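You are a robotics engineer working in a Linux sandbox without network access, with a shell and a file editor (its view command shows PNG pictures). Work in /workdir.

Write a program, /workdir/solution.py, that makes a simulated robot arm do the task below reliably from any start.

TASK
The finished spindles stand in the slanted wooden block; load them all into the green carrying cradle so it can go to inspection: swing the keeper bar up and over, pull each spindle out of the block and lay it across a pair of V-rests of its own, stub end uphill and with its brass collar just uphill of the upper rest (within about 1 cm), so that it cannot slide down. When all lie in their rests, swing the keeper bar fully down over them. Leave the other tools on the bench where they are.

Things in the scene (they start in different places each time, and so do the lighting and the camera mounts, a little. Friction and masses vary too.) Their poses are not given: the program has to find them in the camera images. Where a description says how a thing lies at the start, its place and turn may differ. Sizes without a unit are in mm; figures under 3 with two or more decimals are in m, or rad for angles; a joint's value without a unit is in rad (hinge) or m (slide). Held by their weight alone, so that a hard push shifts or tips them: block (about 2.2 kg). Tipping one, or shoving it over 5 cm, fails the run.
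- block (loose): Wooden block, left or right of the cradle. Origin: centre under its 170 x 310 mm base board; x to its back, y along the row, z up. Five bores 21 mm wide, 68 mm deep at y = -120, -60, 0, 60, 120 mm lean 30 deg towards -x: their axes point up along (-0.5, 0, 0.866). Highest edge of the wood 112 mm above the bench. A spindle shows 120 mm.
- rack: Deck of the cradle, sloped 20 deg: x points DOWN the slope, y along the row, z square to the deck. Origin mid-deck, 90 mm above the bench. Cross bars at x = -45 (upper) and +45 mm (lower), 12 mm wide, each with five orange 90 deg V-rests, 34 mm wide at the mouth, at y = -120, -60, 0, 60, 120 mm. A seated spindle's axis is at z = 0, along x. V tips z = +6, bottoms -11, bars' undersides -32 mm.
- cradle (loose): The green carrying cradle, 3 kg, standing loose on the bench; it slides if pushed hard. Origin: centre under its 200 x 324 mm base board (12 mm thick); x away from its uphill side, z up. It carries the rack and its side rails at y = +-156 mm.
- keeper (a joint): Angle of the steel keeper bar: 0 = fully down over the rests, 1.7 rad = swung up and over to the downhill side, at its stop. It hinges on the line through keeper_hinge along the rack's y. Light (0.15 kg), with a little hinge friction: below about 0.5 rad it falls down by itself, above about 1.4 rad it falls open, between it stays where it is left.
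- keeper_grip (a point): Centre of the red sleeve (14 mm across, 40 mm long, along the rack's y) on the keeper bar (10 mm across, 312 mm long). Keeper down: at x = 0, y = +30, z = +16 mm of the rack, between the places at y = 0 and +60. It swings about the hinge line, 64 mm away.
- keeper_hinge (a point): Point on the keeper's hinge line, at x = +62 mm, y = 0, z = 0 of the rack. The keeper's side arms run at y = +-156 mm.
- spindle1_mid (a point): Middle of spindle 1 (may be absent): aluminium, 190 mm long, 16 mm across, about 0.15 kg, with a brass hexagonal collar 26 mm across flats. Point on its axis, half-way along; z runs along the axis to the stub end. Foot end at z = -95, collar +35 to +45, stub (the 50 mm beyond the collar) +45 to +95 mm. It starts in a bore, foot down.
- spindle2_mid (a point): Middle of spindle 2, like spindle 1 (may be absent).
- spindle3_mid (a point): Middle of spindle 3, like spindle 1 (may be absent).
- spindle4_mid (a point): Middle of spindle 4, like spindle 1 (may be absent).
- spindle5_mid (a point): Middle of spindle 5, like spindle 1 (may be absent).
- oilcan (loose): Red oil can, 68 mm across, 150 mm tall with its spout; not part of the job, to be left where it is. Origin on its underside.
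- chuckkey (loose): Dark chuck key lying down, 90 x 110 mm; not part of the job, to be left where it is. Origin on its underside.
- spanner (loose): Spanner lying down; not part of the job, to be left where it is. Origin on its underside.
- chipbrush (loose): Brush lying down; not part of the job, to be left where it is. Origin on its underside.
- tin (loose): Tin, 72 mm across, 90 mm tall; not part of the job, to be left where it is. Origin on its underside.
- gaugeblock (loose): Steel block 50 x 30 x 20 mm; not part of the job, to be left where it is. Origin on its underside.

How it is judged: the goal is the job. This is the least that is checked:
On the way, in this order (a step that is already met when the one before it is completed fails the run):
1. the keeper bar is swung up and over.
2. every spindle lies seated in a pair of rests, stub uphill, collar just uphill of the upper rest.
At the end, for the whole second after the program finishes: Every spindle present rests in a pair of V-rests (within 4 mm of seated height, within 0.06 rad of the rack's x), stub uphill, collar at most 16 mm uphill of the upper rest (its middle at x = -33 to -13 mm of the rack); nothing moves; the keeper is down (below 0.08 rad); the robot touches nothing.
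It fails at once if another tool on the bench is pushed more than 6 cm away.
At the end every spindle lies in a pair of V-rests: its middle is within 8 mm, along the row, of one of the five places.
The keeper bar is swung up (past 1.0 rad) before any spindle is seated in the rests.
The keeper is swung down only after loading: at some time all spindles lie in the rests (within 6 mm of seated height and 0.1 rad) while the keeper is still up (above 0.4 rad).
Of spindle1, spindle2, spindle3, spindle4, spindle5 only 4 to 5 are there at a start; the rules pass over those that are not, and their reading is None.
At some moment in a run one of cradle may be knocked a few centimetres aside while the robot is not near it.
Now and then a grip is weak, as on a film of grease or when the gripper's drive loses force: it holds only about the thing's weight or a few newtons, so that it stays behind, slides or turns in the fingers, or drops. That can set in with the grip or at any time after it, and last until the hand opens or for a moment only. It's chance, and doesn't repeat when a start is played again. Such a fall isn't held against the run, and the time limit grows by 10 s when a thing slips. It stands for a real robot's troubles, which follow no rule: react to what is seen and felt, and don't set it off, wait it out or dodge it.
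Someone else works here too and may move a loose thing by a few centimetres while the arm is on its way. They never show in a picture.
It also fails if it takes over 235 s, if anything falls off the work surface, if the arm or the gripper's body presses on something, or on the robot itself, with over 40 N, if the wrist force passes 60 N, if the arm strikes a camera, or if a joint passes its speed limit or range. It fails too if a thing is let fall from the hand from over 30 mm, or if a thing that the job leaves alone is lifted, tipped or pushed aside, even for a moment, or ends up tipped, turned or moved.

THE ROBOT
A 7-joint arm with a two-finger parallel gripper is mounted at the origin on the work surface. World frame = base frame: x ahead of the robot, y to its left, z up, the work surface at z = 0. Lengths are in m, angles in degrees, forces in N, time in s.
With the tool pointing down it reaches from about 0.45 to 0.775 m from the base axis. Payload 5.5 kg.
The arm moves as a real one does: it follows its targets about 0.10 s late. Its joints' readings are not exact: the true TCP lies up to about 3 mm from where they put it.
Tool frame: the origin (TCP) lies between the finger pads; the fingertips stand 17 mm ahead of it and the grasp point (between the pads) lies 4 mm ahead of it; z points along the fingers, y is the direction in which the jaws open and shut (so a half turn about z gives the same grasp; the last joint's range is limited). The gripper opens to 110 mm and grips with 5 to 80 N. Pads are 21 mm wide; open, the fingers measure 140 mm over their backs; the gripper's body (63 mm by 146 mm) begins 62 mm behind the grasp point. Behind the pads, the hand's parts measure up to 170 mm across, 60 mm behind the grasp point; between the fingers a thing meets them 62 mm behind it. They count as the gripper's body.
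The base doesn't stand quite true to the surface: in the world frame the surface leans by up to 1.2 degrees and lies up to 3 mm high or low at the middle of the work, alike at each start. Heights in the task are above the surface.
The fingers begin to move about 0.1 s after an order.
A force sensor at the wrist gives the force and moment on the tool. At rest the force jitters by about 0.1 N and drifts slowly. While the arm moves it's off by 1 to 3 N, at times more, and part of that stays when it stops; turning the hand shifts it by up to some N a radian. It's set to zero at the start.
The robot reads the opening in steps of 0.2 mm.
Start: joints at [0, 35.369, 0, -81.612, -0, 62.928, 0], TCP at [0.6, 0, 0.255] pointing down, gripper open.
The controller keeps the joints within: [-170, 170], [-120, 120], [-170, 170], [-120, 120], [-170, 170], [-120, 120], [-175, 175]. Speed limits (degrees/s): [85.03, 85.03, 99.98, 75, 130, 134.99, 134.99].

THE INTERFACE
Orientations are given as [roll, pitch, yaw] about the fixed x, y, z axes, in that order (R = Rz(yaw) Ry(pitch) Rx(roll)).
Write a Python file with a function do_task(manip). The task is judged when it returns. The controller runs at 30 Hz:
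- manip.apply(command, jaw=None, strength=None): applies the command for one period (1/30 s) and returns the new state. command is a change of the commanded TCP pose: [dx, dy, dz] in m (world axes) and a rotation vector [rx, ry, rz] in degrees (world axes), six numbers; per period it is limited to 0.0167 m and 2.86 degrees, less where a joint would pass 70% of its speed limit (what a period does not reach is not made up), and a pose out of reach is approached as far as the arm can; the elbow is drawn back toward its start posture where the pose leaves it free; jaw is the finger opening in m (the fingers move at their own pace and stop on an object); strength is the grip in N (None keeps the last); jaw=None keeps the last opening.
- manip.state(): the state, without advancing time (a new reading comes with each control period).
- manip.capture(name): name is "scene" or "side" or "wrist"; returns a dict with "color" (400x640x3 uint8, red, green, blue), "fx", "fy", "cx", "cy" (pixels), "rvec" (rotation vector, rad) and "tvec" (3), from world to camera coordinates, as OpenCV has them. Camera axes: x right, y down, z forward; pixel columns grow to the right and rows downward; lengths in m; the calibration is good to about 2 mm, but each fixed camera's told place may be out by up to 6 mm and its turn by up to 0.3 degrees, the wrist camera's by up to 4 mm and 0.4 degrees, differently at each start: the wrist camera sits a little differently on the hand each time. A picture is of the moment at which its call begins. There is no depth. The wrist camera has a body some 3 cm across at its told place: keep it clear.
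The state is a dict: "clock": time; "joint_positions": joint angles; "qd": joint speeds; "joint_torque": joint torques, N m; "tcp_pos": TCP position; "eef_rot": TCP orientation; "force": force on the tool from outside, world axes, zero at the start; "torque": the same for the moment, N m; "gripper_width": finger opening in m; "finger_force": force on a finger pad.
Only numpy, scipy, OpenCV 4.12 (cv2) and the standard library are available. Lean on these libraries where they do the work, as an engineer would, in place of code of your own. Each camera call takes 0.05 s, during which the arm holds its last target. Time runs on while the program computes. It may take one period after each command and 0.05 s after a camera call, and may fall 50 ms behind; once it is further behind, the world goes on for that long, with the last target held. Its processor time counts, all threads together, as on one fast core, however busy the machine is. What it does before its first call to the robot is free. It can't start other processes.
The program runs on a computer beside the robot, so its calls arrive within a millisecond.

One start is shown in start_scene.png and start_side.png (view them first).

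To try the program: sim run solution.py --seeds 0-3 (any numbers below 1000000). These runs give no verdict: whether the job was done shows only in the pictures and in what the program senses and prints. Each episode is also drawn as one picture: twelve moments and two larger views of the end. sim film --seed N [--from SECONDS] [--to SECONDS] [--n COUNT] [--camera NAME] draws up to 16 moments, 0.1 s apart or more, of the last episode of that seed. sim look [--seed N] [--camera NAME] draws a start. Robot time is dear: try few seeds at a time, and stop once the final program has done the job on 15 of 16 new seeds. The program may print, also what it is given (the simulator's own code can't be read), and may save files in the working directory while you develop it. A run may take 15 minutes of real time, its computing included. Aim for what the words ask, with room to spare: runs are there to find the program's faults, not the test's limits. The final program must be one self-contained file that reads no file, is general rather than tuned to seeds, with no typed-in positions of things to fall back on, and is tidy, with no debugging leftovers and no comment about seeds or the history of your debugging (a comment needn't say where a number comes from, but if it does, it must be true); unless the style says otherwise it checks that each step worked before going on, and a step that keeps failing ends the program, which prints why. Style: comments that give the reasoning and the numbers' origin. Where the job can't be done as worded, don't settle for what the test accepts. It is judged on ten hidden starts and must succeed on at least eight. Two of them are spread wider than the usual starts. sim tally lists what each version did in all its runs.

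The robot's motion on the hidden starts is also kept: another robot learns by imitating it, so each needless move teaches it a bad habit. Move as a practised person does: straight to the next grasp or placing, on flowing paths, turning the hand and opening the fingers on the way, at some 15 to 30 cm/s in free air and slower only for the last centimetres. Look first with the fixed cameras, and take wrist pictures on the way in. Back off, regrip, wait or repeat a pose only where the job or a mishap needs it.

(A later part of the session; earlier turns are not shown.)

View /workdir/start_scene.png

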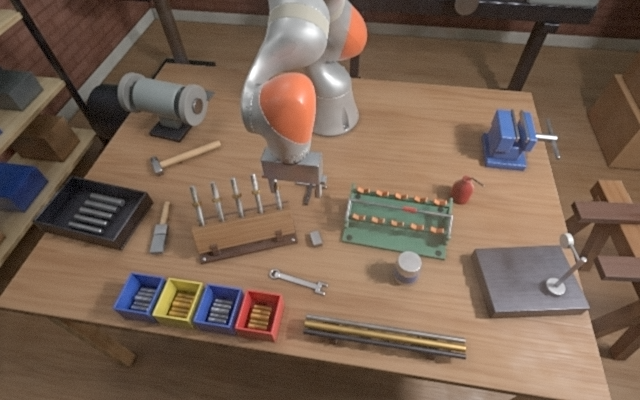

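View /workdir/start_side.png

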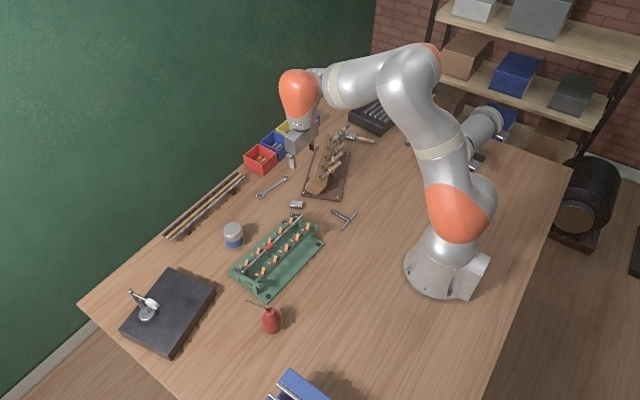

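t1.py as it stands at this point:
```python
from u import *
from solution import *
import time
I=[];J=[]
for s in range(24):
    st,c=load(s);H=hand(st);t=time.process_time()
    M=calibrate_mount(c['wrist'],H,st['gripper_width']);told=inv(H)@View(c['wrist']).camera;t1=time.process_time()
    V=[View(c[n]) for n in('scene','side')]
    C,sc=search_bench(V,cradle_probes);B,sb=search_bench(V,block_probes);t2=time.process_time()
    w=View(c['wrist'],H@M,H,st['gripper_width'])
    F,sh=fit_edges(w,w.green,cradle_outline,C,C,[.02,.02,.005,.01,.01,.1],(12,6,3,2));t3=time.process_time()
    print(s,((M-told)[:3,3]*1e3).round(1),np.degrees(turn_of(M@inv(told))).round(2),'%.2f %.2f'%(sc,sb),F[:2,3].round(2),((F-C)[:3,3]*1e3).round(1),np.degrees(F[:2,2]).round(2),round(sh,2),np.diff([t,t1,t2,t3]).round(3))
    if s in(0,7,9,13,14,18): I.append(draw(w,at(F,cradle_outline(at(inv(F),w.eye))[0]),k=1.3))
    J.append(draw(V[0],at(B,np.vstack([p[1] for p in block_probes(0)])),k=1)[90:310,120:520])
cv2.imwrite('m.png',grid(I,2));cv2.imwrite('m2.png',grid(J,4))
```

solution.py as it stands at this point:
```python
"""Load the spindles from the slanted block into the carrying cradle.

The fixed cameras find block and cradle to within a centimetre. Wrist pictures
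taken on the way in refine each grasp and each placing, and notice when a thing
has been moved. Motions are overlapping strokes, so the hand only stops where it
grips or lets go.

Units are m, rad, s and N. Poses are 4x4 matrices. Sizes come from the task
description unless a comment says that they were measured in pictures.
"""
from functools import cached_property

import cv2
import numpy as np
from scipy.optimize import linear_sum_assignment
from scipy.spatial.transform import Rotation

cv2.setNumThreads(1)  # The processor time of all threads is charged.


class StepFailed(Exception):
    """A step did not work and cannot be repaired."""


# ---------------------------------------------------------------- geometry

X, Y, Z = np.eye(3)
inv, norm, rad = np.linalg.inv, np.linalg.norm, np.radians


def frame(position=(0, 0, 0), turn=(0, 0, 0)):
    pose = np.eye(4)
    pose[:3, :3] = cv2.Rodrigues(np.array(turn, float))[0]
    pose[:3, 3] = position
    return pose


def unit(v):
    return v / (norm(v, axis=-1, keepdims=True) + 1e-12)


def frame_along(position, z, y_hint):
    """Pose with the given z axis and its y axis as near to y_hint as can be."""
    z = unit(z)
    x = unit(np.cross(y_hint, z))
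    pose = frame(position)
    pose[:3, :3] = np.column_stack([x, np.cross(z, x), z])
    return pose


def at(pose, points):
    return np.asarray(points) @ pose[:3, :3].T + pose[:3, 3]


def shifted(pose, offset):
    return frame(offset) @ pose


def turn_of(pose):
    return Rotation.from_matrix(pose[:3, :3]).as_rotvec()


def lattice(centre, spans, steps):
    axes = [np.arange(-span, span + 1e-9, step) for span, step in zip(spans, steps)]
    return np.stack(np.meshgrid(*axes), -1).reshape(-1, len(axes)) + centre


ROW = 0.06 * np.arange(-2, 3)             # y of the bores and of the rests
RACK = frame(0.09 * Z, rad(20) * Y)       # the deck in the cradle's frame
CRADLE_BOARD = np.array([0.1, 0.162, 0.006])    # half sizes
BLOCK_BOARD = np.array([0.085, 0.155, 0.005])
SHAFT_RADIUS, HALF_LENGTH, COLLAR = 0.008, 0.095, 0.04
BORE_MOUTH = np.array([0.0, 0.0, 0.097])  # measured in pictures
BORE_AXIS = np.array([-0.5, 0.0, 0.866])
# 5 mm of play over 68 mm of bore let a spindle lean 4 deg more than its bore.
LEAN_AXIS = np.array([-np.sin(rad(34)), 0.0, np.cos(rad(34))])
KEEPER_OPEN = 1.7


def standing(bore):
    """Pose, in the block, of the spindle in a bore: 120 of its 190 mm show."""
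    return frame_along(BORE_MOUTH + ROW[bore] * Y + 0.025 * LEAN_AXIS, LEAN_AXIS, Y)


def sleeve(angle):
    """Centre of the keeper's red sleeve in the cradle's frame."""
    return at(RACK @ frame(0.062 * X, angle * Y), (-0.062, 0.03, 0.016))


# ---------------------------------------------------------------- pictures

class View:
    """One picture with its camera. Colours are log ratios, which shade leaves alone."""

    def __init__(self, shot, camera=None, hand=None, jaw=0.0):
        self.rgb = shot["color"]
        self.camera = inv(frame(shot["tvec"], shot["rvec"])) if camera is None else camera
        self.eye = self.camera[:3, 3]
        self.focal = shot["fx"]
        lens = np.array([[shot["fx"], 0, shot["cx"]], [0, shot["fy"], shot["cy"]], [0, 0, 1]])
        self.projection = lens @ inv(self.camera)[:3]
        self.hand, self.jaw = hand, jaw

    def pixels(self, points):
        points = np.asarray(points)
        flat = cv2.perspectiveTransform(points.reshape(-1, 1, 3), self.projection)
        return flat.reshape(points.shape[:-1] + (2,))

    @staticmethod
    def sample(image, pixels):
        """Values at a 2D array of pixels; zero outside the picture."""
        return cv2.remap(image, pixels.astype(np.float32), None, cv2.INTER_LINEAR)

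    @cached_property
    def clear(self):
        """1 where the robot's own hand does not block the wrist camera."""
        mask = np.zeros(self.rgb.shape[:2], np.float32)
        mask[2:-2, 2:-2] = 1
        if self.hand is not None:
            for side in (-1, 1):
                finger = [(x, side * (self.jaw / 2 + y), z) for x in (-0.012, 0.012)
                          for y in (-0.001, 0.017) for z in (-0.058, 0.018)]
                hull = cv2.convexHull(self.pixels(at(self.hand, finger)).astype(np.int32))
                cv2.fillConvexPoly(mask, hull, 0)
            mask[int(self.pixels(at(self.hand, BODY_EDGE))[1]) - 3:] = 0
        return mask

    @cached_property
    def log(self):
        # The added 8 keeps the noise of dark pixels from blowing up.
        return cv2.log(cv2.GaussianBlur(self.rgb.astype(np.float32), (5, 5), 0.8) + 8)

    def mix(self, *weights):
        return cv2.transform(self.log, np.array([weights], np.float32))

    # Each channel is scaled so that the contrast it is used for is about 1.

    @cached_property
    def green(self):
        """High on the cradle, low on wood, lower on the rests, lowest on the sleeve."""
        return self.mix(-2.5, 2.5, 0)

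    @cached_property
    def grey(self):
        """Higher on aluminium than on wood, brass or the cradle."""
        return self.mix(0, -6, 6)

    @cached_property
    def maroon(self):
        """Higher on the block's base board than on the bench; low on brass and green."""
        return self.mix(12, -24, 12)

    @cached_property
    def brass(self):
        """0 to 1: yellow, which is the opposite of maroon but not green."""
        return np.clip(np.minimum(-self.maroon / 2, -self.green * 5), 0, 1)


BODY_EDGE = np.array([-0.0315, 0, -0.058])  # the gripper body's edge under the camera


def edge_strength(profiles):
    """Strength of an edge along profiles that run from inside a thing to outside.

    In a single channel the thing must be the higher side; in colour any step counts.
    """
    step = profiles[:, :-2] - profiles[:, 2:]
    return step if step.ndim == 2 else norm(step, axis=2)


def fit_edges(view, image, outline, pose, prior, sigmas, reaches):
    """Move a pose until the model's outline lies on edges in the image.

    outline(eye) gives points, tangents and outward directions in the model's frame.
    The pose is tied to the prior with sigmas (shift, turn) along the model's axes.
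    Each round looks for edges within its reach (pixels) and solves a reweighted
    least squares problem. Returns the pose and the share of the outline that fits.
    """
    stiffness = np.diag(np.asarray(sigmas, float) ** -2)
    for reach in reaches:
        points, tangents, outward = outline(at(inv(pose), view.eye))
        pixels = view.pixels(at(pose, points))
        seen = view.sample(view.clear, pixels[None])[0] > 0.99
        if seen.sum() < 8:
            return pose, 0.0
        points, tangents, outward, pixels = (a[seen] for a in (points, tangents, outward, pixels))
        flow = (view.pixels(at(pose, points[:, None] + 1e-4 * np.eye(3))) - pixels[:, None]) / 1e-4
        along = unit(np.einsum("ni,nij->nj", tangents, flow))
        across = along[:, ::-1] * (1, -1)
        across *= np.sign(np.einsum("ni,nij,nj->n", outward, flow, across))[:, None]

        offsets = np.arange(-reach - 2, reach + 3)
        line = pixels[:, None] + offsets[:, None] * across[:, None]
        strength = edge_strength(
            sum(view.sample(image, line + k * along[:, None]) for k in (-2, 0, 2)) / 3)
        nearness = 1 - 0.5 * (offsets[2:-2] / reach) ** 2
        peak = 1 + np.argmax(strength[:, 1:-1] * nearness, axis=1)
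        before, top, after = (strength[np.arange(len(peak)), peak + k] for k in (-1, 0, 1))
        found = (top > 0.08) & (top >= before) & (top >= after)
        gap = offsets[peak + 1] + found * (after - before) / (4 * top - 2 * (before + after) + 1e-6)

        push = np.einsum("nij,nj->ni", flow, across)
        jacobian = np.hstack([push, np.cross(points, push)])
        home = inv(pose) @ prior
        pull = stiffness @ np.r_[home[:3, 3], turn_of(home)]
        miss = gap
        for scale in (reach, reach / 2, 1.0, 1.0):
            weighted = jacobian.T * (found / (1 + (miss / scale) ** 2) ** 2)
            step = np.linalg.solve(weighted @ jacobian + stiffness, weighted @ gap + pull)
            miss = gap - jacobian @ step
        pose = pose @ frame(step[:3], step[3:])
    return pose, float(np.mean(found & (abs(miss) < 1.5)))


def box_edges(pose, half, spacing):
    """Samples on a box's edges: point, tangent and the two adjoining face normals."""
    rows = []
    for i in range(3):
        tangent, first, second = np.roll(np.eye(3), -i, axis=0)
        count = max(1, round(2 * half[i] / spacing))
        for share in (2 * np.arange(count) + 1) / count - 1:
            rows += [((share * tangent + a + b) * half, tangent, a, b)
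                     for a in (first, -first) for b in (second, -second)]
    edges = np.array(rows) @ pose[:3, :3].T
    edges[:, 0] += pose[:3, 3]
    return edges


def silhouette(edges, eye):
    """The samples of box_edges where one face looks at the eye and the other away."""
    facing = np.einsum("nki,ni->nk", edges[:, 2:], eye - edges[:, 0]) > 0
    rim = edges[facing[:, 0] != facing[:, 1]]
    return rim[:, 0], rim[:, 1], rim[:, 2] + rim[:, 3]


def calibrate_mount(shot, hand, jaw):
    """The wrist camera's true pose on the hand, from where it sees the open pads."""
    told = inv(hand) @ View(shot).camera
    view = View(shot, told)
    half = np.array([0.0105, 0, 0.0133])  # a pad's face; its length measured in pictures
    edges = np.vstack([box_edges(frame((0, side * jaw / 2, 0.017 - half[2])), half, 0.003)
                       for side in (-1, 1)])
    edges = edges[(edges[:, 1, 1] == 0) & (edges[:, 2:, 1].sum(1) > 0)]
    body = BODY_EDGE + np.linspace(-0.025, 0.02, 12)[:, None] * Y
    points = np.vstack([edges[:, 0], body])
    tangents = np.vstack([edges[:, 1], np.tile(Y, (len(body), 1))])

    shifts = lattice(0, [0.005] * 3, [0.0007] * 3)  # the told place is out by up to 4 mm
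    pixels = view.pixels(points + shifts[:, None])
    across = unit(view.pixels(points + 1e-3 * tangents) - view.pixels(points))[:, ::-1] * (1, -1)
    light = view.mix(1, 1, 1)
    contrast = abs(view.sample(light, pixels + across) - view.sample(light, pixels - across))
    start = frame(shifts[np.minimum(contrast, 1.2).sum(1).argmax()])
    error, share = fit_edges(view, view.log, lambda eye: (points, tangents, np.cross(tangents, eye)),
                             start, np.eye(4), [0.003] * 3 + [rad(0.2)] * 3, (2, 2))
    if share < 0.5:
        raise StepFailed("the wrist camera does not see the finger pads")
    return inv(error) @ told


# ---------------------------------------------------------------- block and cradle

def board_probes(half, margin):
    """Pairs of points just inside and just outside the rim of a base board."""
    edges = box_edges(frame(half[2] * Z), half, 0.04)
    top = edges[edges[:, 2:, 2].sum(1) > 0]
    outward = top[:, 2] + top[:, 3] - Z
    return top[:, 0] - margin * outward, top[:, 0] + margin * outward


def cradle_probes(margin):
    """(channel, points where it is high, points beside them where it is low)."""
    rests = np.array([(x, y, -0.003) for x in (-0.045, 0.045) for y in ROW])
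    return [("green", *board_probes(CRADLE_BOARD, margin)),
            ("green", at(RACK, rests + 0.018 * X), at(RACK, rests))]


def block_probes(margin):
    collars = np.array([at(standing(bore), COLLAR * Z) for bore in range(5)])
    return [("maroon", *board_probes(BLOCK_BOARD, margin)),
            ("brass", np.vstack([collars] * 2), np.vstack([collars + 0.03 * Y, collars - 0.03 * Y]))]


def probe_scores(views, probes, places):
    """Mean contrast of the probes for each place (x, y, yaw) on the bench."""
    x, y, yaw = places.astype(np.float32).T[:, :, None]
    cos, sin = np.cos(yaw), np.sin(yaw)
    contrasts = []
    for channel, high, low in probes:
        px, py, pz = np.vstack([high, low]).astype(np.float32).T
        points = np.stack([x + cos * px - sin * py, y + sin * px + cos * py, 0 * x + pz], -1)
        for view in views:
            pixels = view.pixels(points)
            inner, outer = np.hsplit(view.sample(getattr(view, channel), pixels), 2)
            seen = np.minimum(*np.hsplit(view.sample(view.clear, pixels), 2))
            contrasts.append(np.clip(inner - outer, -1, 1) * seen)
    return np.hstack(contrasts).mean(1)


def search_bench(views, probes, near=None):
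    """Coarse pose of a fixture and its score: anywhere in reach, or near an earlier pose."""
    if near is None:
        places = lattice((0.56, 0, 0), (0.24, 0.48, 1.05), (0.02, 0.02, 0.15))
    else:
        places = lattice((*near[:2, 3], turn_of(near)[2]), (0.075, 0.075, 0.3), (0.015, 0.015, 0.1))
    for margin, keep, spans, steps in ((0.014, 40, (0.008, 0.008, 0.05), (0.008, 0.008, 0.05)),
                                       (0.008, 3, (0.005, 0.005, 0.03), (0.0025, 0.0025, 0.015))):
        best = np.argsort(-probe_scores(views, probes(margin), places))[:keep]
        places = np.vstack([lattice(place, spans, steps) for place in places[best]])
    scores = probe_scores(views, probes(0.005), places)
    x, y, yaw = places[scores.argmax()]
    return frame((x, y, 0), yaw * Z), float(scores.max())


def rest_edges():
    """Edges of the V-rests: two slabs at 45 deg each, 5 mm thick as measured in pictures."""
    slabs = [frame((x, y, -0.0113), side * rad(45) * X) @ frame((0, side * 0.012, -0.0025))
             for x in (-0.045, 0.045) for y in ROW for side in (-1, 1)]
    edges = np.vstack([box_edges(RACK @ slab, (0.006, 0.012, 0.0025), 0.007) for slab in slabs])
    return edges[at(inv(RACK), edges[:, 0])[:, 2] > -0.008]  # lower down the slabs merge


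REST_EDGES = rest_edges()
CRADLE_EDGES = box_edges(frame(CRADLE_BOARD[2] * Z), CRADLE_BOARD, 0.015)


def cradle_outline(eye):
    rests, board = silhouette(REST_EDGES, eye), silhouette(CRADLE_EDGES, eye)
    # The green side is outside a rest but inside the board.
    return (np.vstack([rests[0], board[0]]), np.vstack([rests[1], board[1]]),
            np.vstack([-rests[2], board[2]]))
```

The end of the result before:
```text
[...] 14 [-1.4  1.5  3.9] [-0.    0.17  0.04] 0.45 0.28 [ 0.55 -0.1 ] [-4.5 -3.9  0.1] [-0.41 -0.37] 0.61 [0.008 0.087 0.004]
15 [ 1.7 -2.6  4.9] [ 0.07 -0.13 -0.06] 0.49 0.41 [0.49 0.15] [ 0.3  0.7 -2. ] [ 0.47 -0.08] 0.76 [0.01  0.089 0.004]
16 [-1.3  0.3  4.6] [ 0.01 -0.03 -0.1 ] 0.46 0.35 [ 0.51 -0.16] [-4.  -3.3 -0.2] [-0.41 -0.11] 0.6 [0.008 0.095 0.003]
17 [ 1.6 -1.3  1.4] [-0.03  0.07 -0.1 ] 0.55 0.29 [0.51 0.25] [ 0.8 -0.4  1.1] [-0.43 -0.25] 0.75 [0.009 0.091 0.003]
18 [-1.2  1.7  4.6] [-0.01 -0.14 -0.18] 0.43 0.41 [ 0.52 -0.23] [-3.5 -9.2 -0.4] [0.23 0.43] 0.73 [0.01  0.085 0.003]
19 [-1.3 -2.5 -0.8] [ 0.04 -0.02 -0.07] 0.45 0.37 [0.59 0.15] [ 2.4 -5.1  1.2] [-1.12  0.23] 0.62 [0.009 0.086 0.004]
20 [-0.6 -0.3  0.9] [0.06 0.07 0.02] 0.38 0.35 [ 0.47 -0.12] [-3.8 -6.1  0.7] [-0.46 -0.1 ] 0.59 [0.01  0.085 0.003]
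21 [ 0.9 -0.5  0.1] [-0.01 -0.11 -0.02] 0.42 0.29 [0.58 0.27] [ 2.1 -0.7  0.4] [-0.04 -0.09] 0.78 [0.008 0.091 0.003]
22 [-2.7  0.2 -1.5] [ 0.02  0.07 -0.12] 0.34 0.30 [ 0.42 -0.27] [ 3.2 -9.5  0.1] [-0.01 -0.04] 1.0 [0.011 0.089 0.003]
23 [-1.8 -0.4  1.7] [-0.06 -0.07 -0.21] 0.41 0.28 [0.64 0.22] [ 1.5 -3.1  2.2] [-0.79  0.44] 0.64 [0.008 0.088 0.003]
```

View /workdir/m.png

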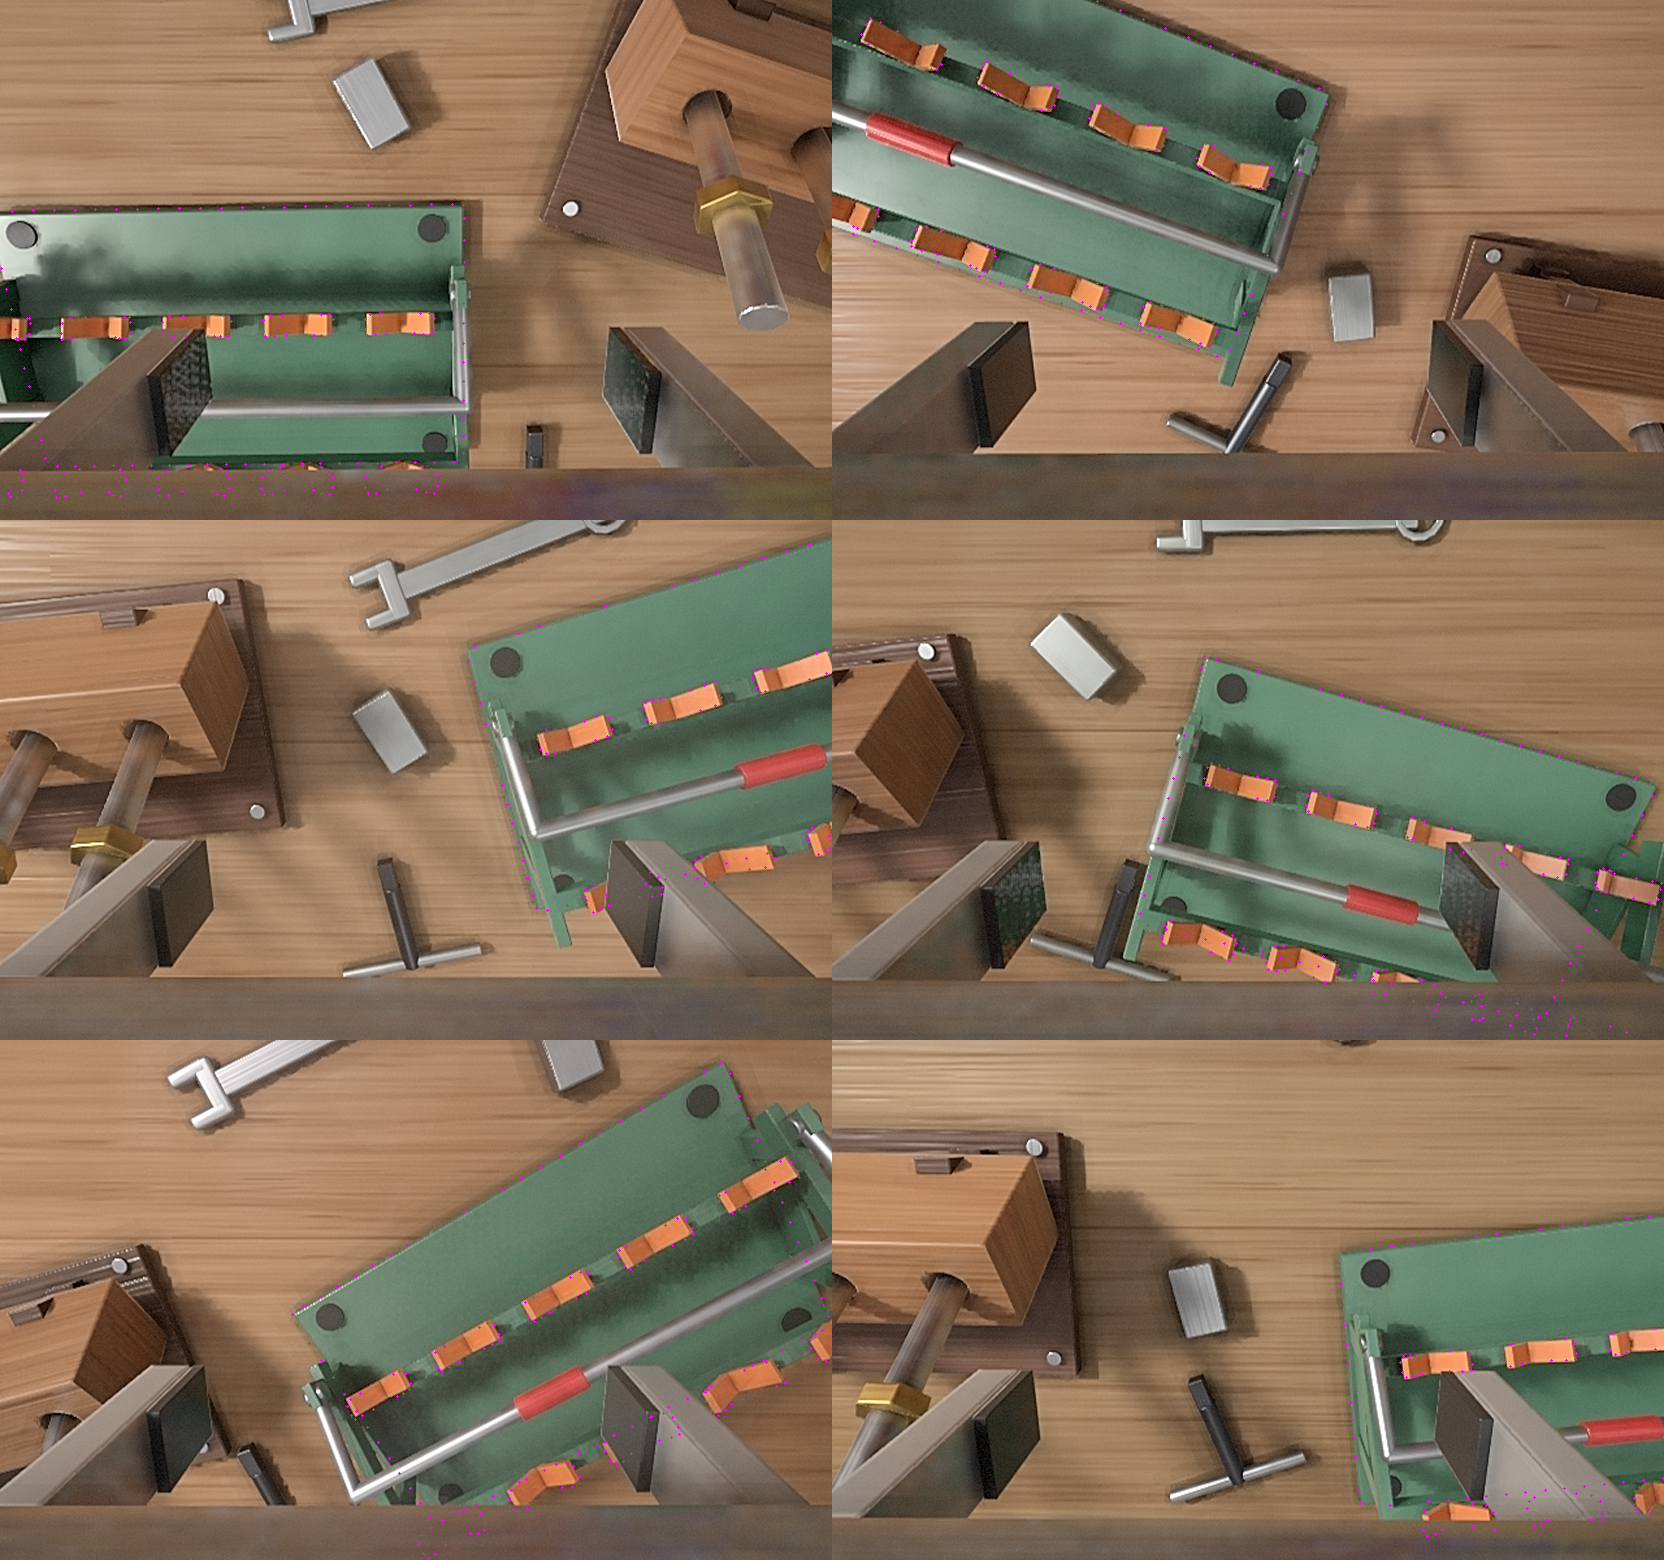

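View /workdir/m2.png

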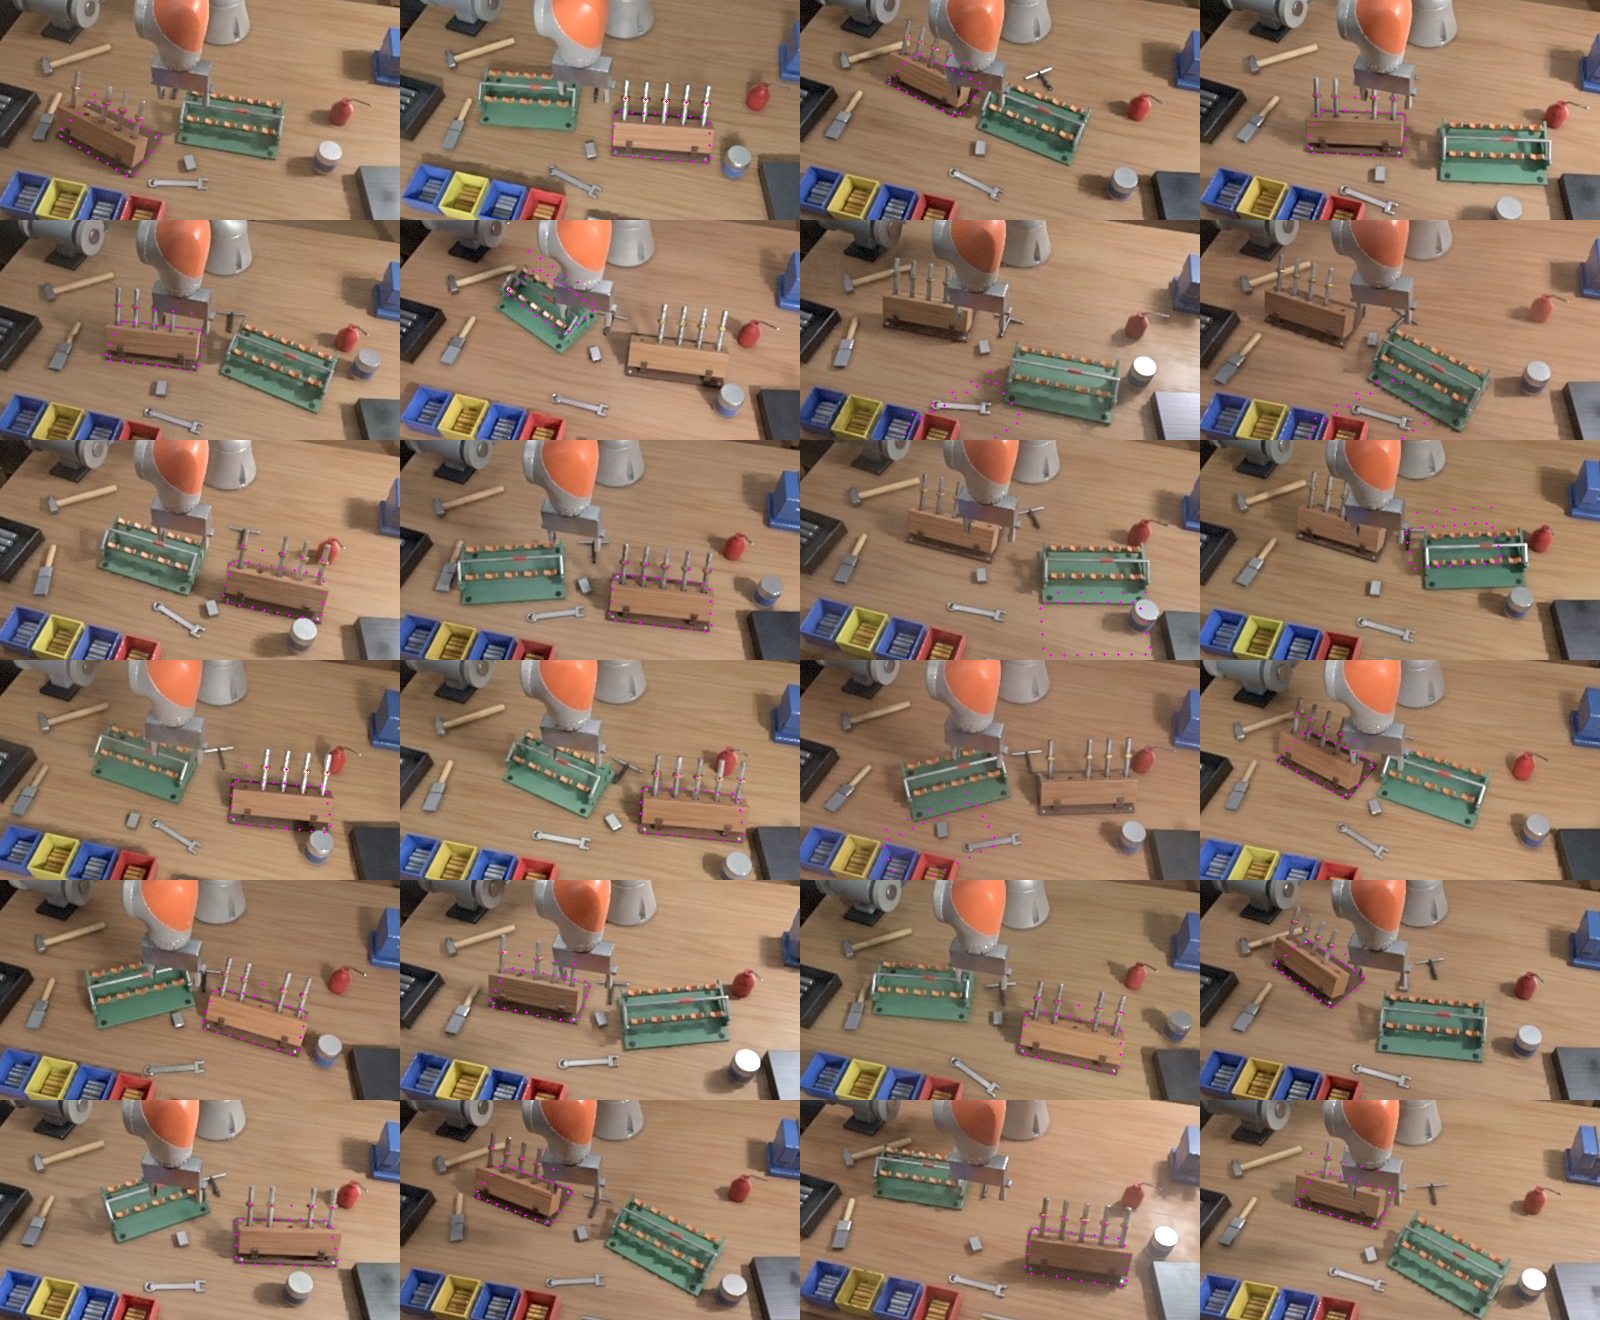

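```bash
cd /workdir; python3 - <<'E'
p='src/b_view.py';t=open(p).read()
a=t.index('    @cached_property\n    def maroon');b=t.index('BODY_EDGE = ')
t=t[:a]+'''    @cached_property
    def yellow(self):
        """Hue between purple and yellow-green, counted from that of the wood around."""
        hue = self.mix(-12, 24, -12)
        few = hue[::8, ::8]
        return hue - np.median(np.append(few[abs(few) < 2], np.float32(0)))

    @cached_property
    def maroon(self):
        """0 to 1: the block's base board, which is purplish but not a strong red or blue."""
        return np.clip(np.minimum(-self.yellow, 3 - 4 * abs(self.green + 0.9)), 0, 1)

    @cached_property
    def brass(self):
        """0 to 1: yellowish, but with more red than green."""
        return np.clip(np.minimum(self.yellow / 2, -self.green * 5), 0, 1)


'''+t[b:]
open(p,'w').write(t)
E
cat > src/e_arm.py <<'E'
# ---------------------------------------------------------------- the arm

PERIOD = 1 / 30
# The links of this arm (a KUKA iiwa 14); they give the start pose from the start joints.
SHOULDER, UPPER_ARM, FOREARM, HAND = 0.36, 0.42, 0.40, 0.266
JOINT_SPEEDS = rad([85, 85, 75, 130, 135, 135])  # joint 3, which only swivels, left out


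def joints_for(poses):
    """Joints 1, 2, 4, 5, 6, 7 with the elbow up, for one hand pose or an array of them."""
    wrist = poses[..., :3, 3] - HAND * poses[..., :3, 2] - SHOULDER * Z
    span = np.minimum(norm(wrist, axis=-1), UPPER_ARM + FOREARM - 1e-6)
    swing = np.arctan2(wrist[..., 1], wrist[..., 0])
    elbow = np.arccos((span ** 2 - UPPER_ARM ** 2 - FOREARM ** 2) / (2 * UPPER_ARM * FOREARM))
    shoulder = np.arccos(unit(wrist)[..., 2]) - np.arcsin(FOREARM * np.sin(elbow) / span)
    forearm = Rotation.from_euler("ZY", np.stack([swing, shoulder + elbow], -1).reshape(-1, 2))
    hand = forearm.inv().as_matrix().reshape(poses[..., :3, :3].shape) @ poses[..., :3, :3]
    return np.stack([swing, shoulder, elbow, np.arctan2(hand[..., 1, 2], hand[..., 0, 2]),
                     np.arccos(np.clip(hand[..., 2, 2], -1, 1)),
                     np.arctan2(hand[..., 2, 1], -hand[..., 2, 0])], -1)


def strain(poses):
    """0 for hand poses with room in every joint, about 1 where a joint's room ends."""
    _, _, elbow, twist, bend, spin = np.moveaxis(np.degrees(joints_for(poses)), -1, 0)
    excess = [(elbow - 108) / 10, (45 - elbow) / 25, (bend - 105) / 12, (30 - bend) / 18,
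              (abs(twist) - 70) / 50, (abs(spin) - 145) / 20]
    return (np.maximum(excess, 0) ** 2).sum(0)


class Stroke:
    """A shift and a turn that start and end at rest. Strokes that overlap add up."""

    def __init__(self, origin, target, start, duration):
        self.shift = target[:3, 3] - origin[:3, 3]
        self.turn = turn_of(target @ inv(origin))
        self.start, self.end = start, start + duration

    def add_to(self, pose, time):
        phase = min(max((time - self.start) / (self.end - self.start), 0), 1)
        share = (1 - np.cos(np.pi * phase)) / 2
        return moved(pose, share * self.shift, share * self.turn)


def moved(pose, shift, turn):
    """The pose shifted, and turned about its own origin, in world axes."""
    result = frame(turn=turn) @ pose
    result[:3, 3] = pose[:3, 3] + shift
    return result


class Arm:
    """Plays a queue of overlapping strokes through the incremental controller."""

    def __init__(self, manip):
        self.manip = manip
        self.jaw, self.strength = None, None
        self.sent = self.pose
        self.time = 0.0
        self.halt()

    @property
    def pose(self):
        state = self.manip.state()
        turn = Rotation.from_euler("xyz", state["eef_rot"], degrees=True)
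        return frame(state["tcp_pos"], turn.as_rotvec())

    @property
    def force(self):
        return np.array(self.manip.state()["force"])

    @property
    def width(self):
        return self.manip.state()["gripper_width"]

    def halt(self):
        """Drop what is left of the queued motion."""
        self.origin = self.goal = self.sent
        self.strokes, self.end = [], self.time

    def go(self, target, speed=0.2, overlap=0.0, least=0.3):
        """Queue a stroke of the given mean speed, begun overlap seconds before the last ends."""
        duration = max(least, norm(target[:3, 3] - self.goal[:3, 3]) / speed,
                       norm(turn_of(target @ inv(self.goal))) / rad(48))
        start = max(self.time, self.end - overlap)
        self.strokes.append(Stroke(self.goal, target, start, duration))
        self.goal, self.end = target, max(self.end, start + duration)

    def correct(self, target, least=0.35):
        """Bend the motion under way so that it ends at a new target."""
        self.go(target, speed=0.12, overlap=np.inf, least=least)

    def planned(self, time):
        pose = self.origin
        for stroke in self.strokes:
            pose = stroke.add_to(pose, time)
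        return pose

    def tick(self):
        """One control period.

        The controller drops what exceeds its limits (70% of a joint's speed, 2.86 deg
        a period), so the strokes' clock is slowed to stay below them and below 0.33 m/s.
        """
        now, ahead = self.planned(self.time), self.planned(self.time + PERIOD)
        joint_step = np.diff(np.unwrap(joints_for(np.array([now, ahead])), axis=0), axis=0)
        haste = max(1, (abs(joint_step) / (0.58 * PERIOD * JOINT_SPEEDS)).max(),
                    norm(turn_of(ahead @ inv(now))) / rad(2.6),
                    norm(ahead[:3, 3] - now[:3, 3]) / (0.33 * PERIOD))
        self.time += PERIOD / min(haste, 5)
        pose = self.planned(self.time)
        command = np.r_[pose[:3, 3] - self.sent[:3, 3], np.degrees(turn_of(pose @ inv(self.sent)))]
        self.manip.apply(command, jaw=self.jaw, strength=self.strength)
        self.sent = pose
        while self.strokes and self.strokes[0].end <= self.time:
            self.origin = self.strokes.pop(0).add_to(self.origin, self.time)

    def run(self, leave=0.0, until=lambda: False):
        """Play all but the last leave seconds. Stops and returns True if until() holds."""
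        while self.time < self.end - leave:
            self.tick()
            if until():
                self.halt()
                return True
        return False

    def set_jaw(self, opening, strength=None):
        self.jaw, self.strength = opening, strength

    def grip(self, strength):
        """Close the fingers until they stop; returns the opening."""
        self.set_jaw(0.0, strength)
        widths = [self.width]
        while len(widths) < 8 or (widths[-3] - widths[-1] > 0.0003 and len(widths) < 60):
            self.tick()
            widths.append(self.width)
        return widths[-1]

    def release(self, opening):
        """Open the fingers; returns as soon as the pads are 2 mm clear on each side."""
        free = min(self.width + 0.004, opening - 0.001)
        self.set_jaw(opening)
        for _ in range(30):
            self.tick()
            if self.width > free:
                break


E
cat src/*.py > solution.py; OMP_NUM_THREADS=1 python3 t1.py | cut -c1-70
cat > rec.py <<'E'
import pickle,sys,numpy as np
class Rec:
    def __init__(s,m): s.m=m;s.log=[];s.shots=[]
    def state(s): return s.m.state()
    def apply(s,c,jaw=None,strength=None):
        st=s.m.apply(c,jaw=jaw,strength=strength);s.log.append((np.array(c),jaw,strength,st));return st
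    def capture(s,n):
        st=s.m.state();c=s.m.capture(n);s.shots.append((n,st,c));return c
    def save(s):
        k=int(s.shots[0][2]['color'].astype(int).sum());pickle.dump((s.log,s.shots),open(f'/workdir/d/key_{k}.pkl','wb'));print('key',k)
E
cat > survey.py <<'E'
import sys;sys.path.insert(0,'/workdir')
from solution import *
from rec import Rec
def do_task(m):
    m=Rec(m);arm=Arm(m);M=calibrate_mount(m.capture('wrist'),arm.pose,arm.width)
    V=[View(m.capture(n)) for n in('scene','side')]
    C,_=search_bench(V,cradle_probes);B,_=search_bench(V,block_probes)
    def look(C):
        H=arm.pose;w=View(m.capture('wrist'),H@M,H,arm.width)
        F,sh=fit_edges(w,w.green,cradle_outline,C,C,[.02,.02,.005,.01,.01,.1],(12,6,3,2));print(F[:3,3].round(4),np.degrees(turn_of(F)).round(2),sh);return F
    def kp(a): return C@frame_along(sleeve(a)+.006*Z,-Z,X)
    arm.set_jaw(.04);arm.go(shifted(kp(0),.08*Z));arm.run(.5);C=look(C);arm.run(.25);C=look(C);arm.run();C=look(C)
    arm.go(kp(0),.1);arm.run();look(C);print(arm.grip(10))
    for a in np.linspace(0,1.6,7)[1:]: arm.go(kp(a),overlap=.2,least=.4)
    arm.run();look(C);arm.release(.044);arm.go(shifted(arm.goal,.12*Z));arm.run()
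    for b in (0,2,4):
        G=B@standing(b)@frame(.068*Z,rad(60)*Y)@frame(turn=np.pi*Y)
        arm.go(G@frame(-.1*Z));arm.run(.5);m.capture('wrist');arm.run();[arm.tick() for _ in range(8)]
        for n in('wrist','scene','side'):m.capture(n)
        print((arm.pose-arm.sent)[:3,3].round(4),np.degrees(joints_for(arm.sent)).round(),m.state()['joint_positions'].round())
    m.save()
E
cat > go.sh <<'E'
#!/bin/bash
cd /workdir; sim run $1 --seeds $2 > run.log; python3 - <<'F'
import re,os
for blk in re.split(r'(?m)^(?=seed \d+:)',open('run.log').read()):
    m=re.search(r'seed (\d+):.*?key (\d+)',blk,re.S)
    if m: os.rename(f'd/key_{m[2]}.pkl',f'd/r{m[1]}.pkl')
F
cat run.log; cat run.log >> all.log
E
chmod +x go.sh; time ./go.sh survey.py 0,8,22
```

View /workdir/m2.png

```text
0 [-2.7  0.8  0.6] [0.09 0.   0.12] 0.48 0.33 [0.5  0.13] [ 5.3 -3.4  
1 [-2.4 -3.3 -0.4] [ 0.08 -0.08  0.02] 0.43 0.28 [ 0.51 -0.23] [-0.4 -
2 [-3.6  0.  -1.4] [-0.05  0.04 -0.13] 0.42 0.30 [0.48 0.15] [-0.6 -6.
3 [-0.7 -0.3  1.2] [0.05 0.13 0.01] 0.58 0.35 [0.55 0.33] [-2.7  2.5  
4 [ 0.  -0.5 -3.8] [0.07 0.08 0.14] 0.43 0.25 [0.51 0.29] [ 5.6 -1.  -
5 [ 2.2  0.4 -2.4] [ 0.05  0.02 -0.01] 0.41 0.25 [ 0.42 -0.21] [-3.8 -
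6 [-1.   1.1  2.3] [ 0.09 -0.15 -0.11] 0.49 0.24 [0.61 0.26] [-0.4  0.
7 [-1.5 -1.7  0.4] [-0.04 -0.01 -0.1 ] 0.39 0.24 [0.64 0.13] [ 2.9 -4.
8 [-1.2 -1.8 -0. ] [-0.02 -0.1  -0.1 ] 0.36 0.33 [ 0.52 -0.14] [-3.6  
9 [-0.6  1.1  0. ] [ 0.05 -0.05  0.  ] 0.43 0.35 [ 0.6  -0.22] [  4.8 
10 [-3.1 -3.3 -2.1] [ 0.02 -0.02  0.04] 0.46 0.24 [0.5  0.31] [-1.1 -4
11 [-3.8  0.6 -2.4] [ 0.02 -0.03 -0.1 ] 0.44 0.21 [0.47 0.28] [-0.7 -0
12 [2.  0.8 4.6] [-0.04  0.01 -0.21] 0.38 0.32 [ 0.48 -0.15] [-6.  -0.
13 [-0.7  1.4  0.7] [-0.   -0.05 -0.07] 0.41 0.46 [ 0.51 -0.1 ] [7.3 0
14 [-1.4  1.5  3.9] [-0.    0.17  0.04] 0.45 0.29 [ 0.55 -0.1 ] [-4.5 
15 [ 1.7 -2.6  4.9] [ 0.07 -0.13 -0.06] 0.49 0.28 [0.49 0.15] [ 0.3  0
16 [-1.3  0.3  4.6] [ 0.01 -0.03 -0.1 ] 0.46 0.35 [ 0.51 -0.16] [-4.  
17 [ 1.6 -1.3  1.4] [-0.03  0.07 -0.1 ] 0.55 0.27 [0.51 0.25] [ 0.8 -0
18 [-1.2  1.7  4.6] [-0.01 -0.14 -0.18] 0.43 0.32 [ 0.52 -0.23] [-3.5 
19 [-1.3 -2.5 -0.8] [ 0.04 -0.02 -0.07] 0.45 0.32 [0.59 0.15] [ 2.4 -5
20 [-0.6 -0.3  0.9] [0.06 0.07 0.02] 0.38 0.36 [ 0.47 -0.12] [-3.8 -6.
21 [ 0.9 -0.5  0.1] [-0.01 -0.11 -0.02] 0.42 0.25 [0.58 0.27] [ 2.1 -0
22 [-2.7  0.2 -1.5] [ 0.02  0.07 -0.12] 0.34 0.34 [ 0.42 -0.27] [ 3.2 
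23 [-1.8 -0.4  1.7] [-0.06 -0.07 -0.21] 0.41 0.28 [0.64 0.22] [ 1.5 -3
seed 0: ran (12.42 s, 0.09 s of it while the program computed)
  peaks (forces smoothed over 0.04 s; joint_speed as a share of its limit): {'wrist_N': 15.48, 'joint_speed': 0.58}
  printed:
    [5.020e-01 1.295e-01 2.000e-04] [ 0.24 -1.05  0.93] 0.5333333333333333
    [ 0.5023  0.1297 -0.0015] [ 0.08 -1.22  0.8 ] 0.6195652173913043
    [ 0.5026  0.1297 -0.0013] [-0.03 -1.11  0.85] 0.6629213483146067
    [0.5026 0.129  0.001 ] [-0.23 -1.65  0.84] 0.5970149253731343
    0.013578
    [0.5065 0.1296 0.0011] [-0.04 -1.23  0.13] 0.3181818181818182
    [-0. -0. -0.] [-30.  71.  19.  -6. 116. -13.] [-30.  71.   2. -19.  -7. 116. -13.]
    [-0. -0.  0.] [-21.  65.  30.  -2. 111.  -4.] [-22.  65.   2. -29.  -3. 111.  -3.]
    [-0. -0. -0.] [-13.  66.  28.   3. 112.   6.] [-13.  66.   3. -28.  -0. 112.   7.]
    key 82375052
seed 8: ran (11.88 s, 0.12 s of it while the program computed)
  peaks (forces smoothed over 0.04 s; joint_speed as a share of its limit): {'wrist_N': 16.93, 'joint_speed': 0.58}; upsets: ['cradle was moved 16 mm at 1.8 s']
  printed:
    [ 0.5182 -0.1396  0.0006] [-0.21 -1.05 -5.24] 0.6146788990825688
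    [ 0.5256 -0.1387  0.0006] [-0.37 -2.48 -5.14] 0.43956043956043955
    [ 5.256e-01 -1.401e-01  1.000e-04] [-0.45 -2.83 -5.02] 0.43820224719101125
    [ 5.255e-01 -1.428e-01 -5.000e-04] [-0.4  -1.84 -4.98] 0.40625
    0.013578
    [ 0.529  -0.1431  0.0062] [-0.54 -2.95 -3.4 ] 0.23809523809523808
    [-0.  0. -0.] [13. 46. 66.  5. 94. 11.] [  6.  47.  14. -66.  -3.  94.  17.]
    [0. 0. 0.] [23. 51. 56.  9. 97. 21.] [ 17.  52.  12. -56.   1.  97.  26.]
    [-0.  0. -0.] [ 31.  61.  38.  13. 104.  31.] [ 28.  61.  11. -38.   5. 103.  34.]
    key 84820033
seed 22: ran (12.25 s, 0.12 s of it while the program computed)
  peaks (forces smoothed over 0.04 s; joint_speed as a share of its limit): {'wrist_N': 16.09, 'joint_speed': 0.57}
  printed:
    [ 0.4193 -0.2739  0.0011] [-0.06 -0.31  2.84] 0.6033057851239669
    [ 0.4188 -0.2742 -0.0008] [-0.22 -0.98  2.83] 0.5142857142857142
    [ 0.4187 -0.274  -0.0012] [-0.33 -0.93  3.  ] 0.7142857142857143
    [ 4.187e-01 -2.747e-01 -4.000e-04] [-1.   -1.01  3.22] 0.5671641791044776
    0.013578
    [ 0.4229 -0.2768  0.002 ] [-0.27 -0.74  6.48] 0.3023255813953488
    [ 0. -0.  0.] [ 16.  56.  47.   5. 102.  11.] [ 11.  57.  13. -47.  -4. 102.  15.]
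    [-0. -0.  0.] [ 25.  63.  35.   9. 107.  20.] [ 21.  63.  11. -35.   0. 107.  24.]
    [-0.0079 -0.0047 -0.0021] [ 32.  80.   0.  14. 122.  33.] [ 32.  78.  13.  -4.   1. 120.  33.]
    key 74741109
seed 0 drawn, picture: /workdir/pics/film_38_0.png
seed 8 drawn, picture: /workdir/pics/film_38_8.png
seed 22 drawn, picture: /workdir/pics/film_38_22.png
3 run

real	0m19.141s
user	0m0.041s
sys	0m0.009s
```

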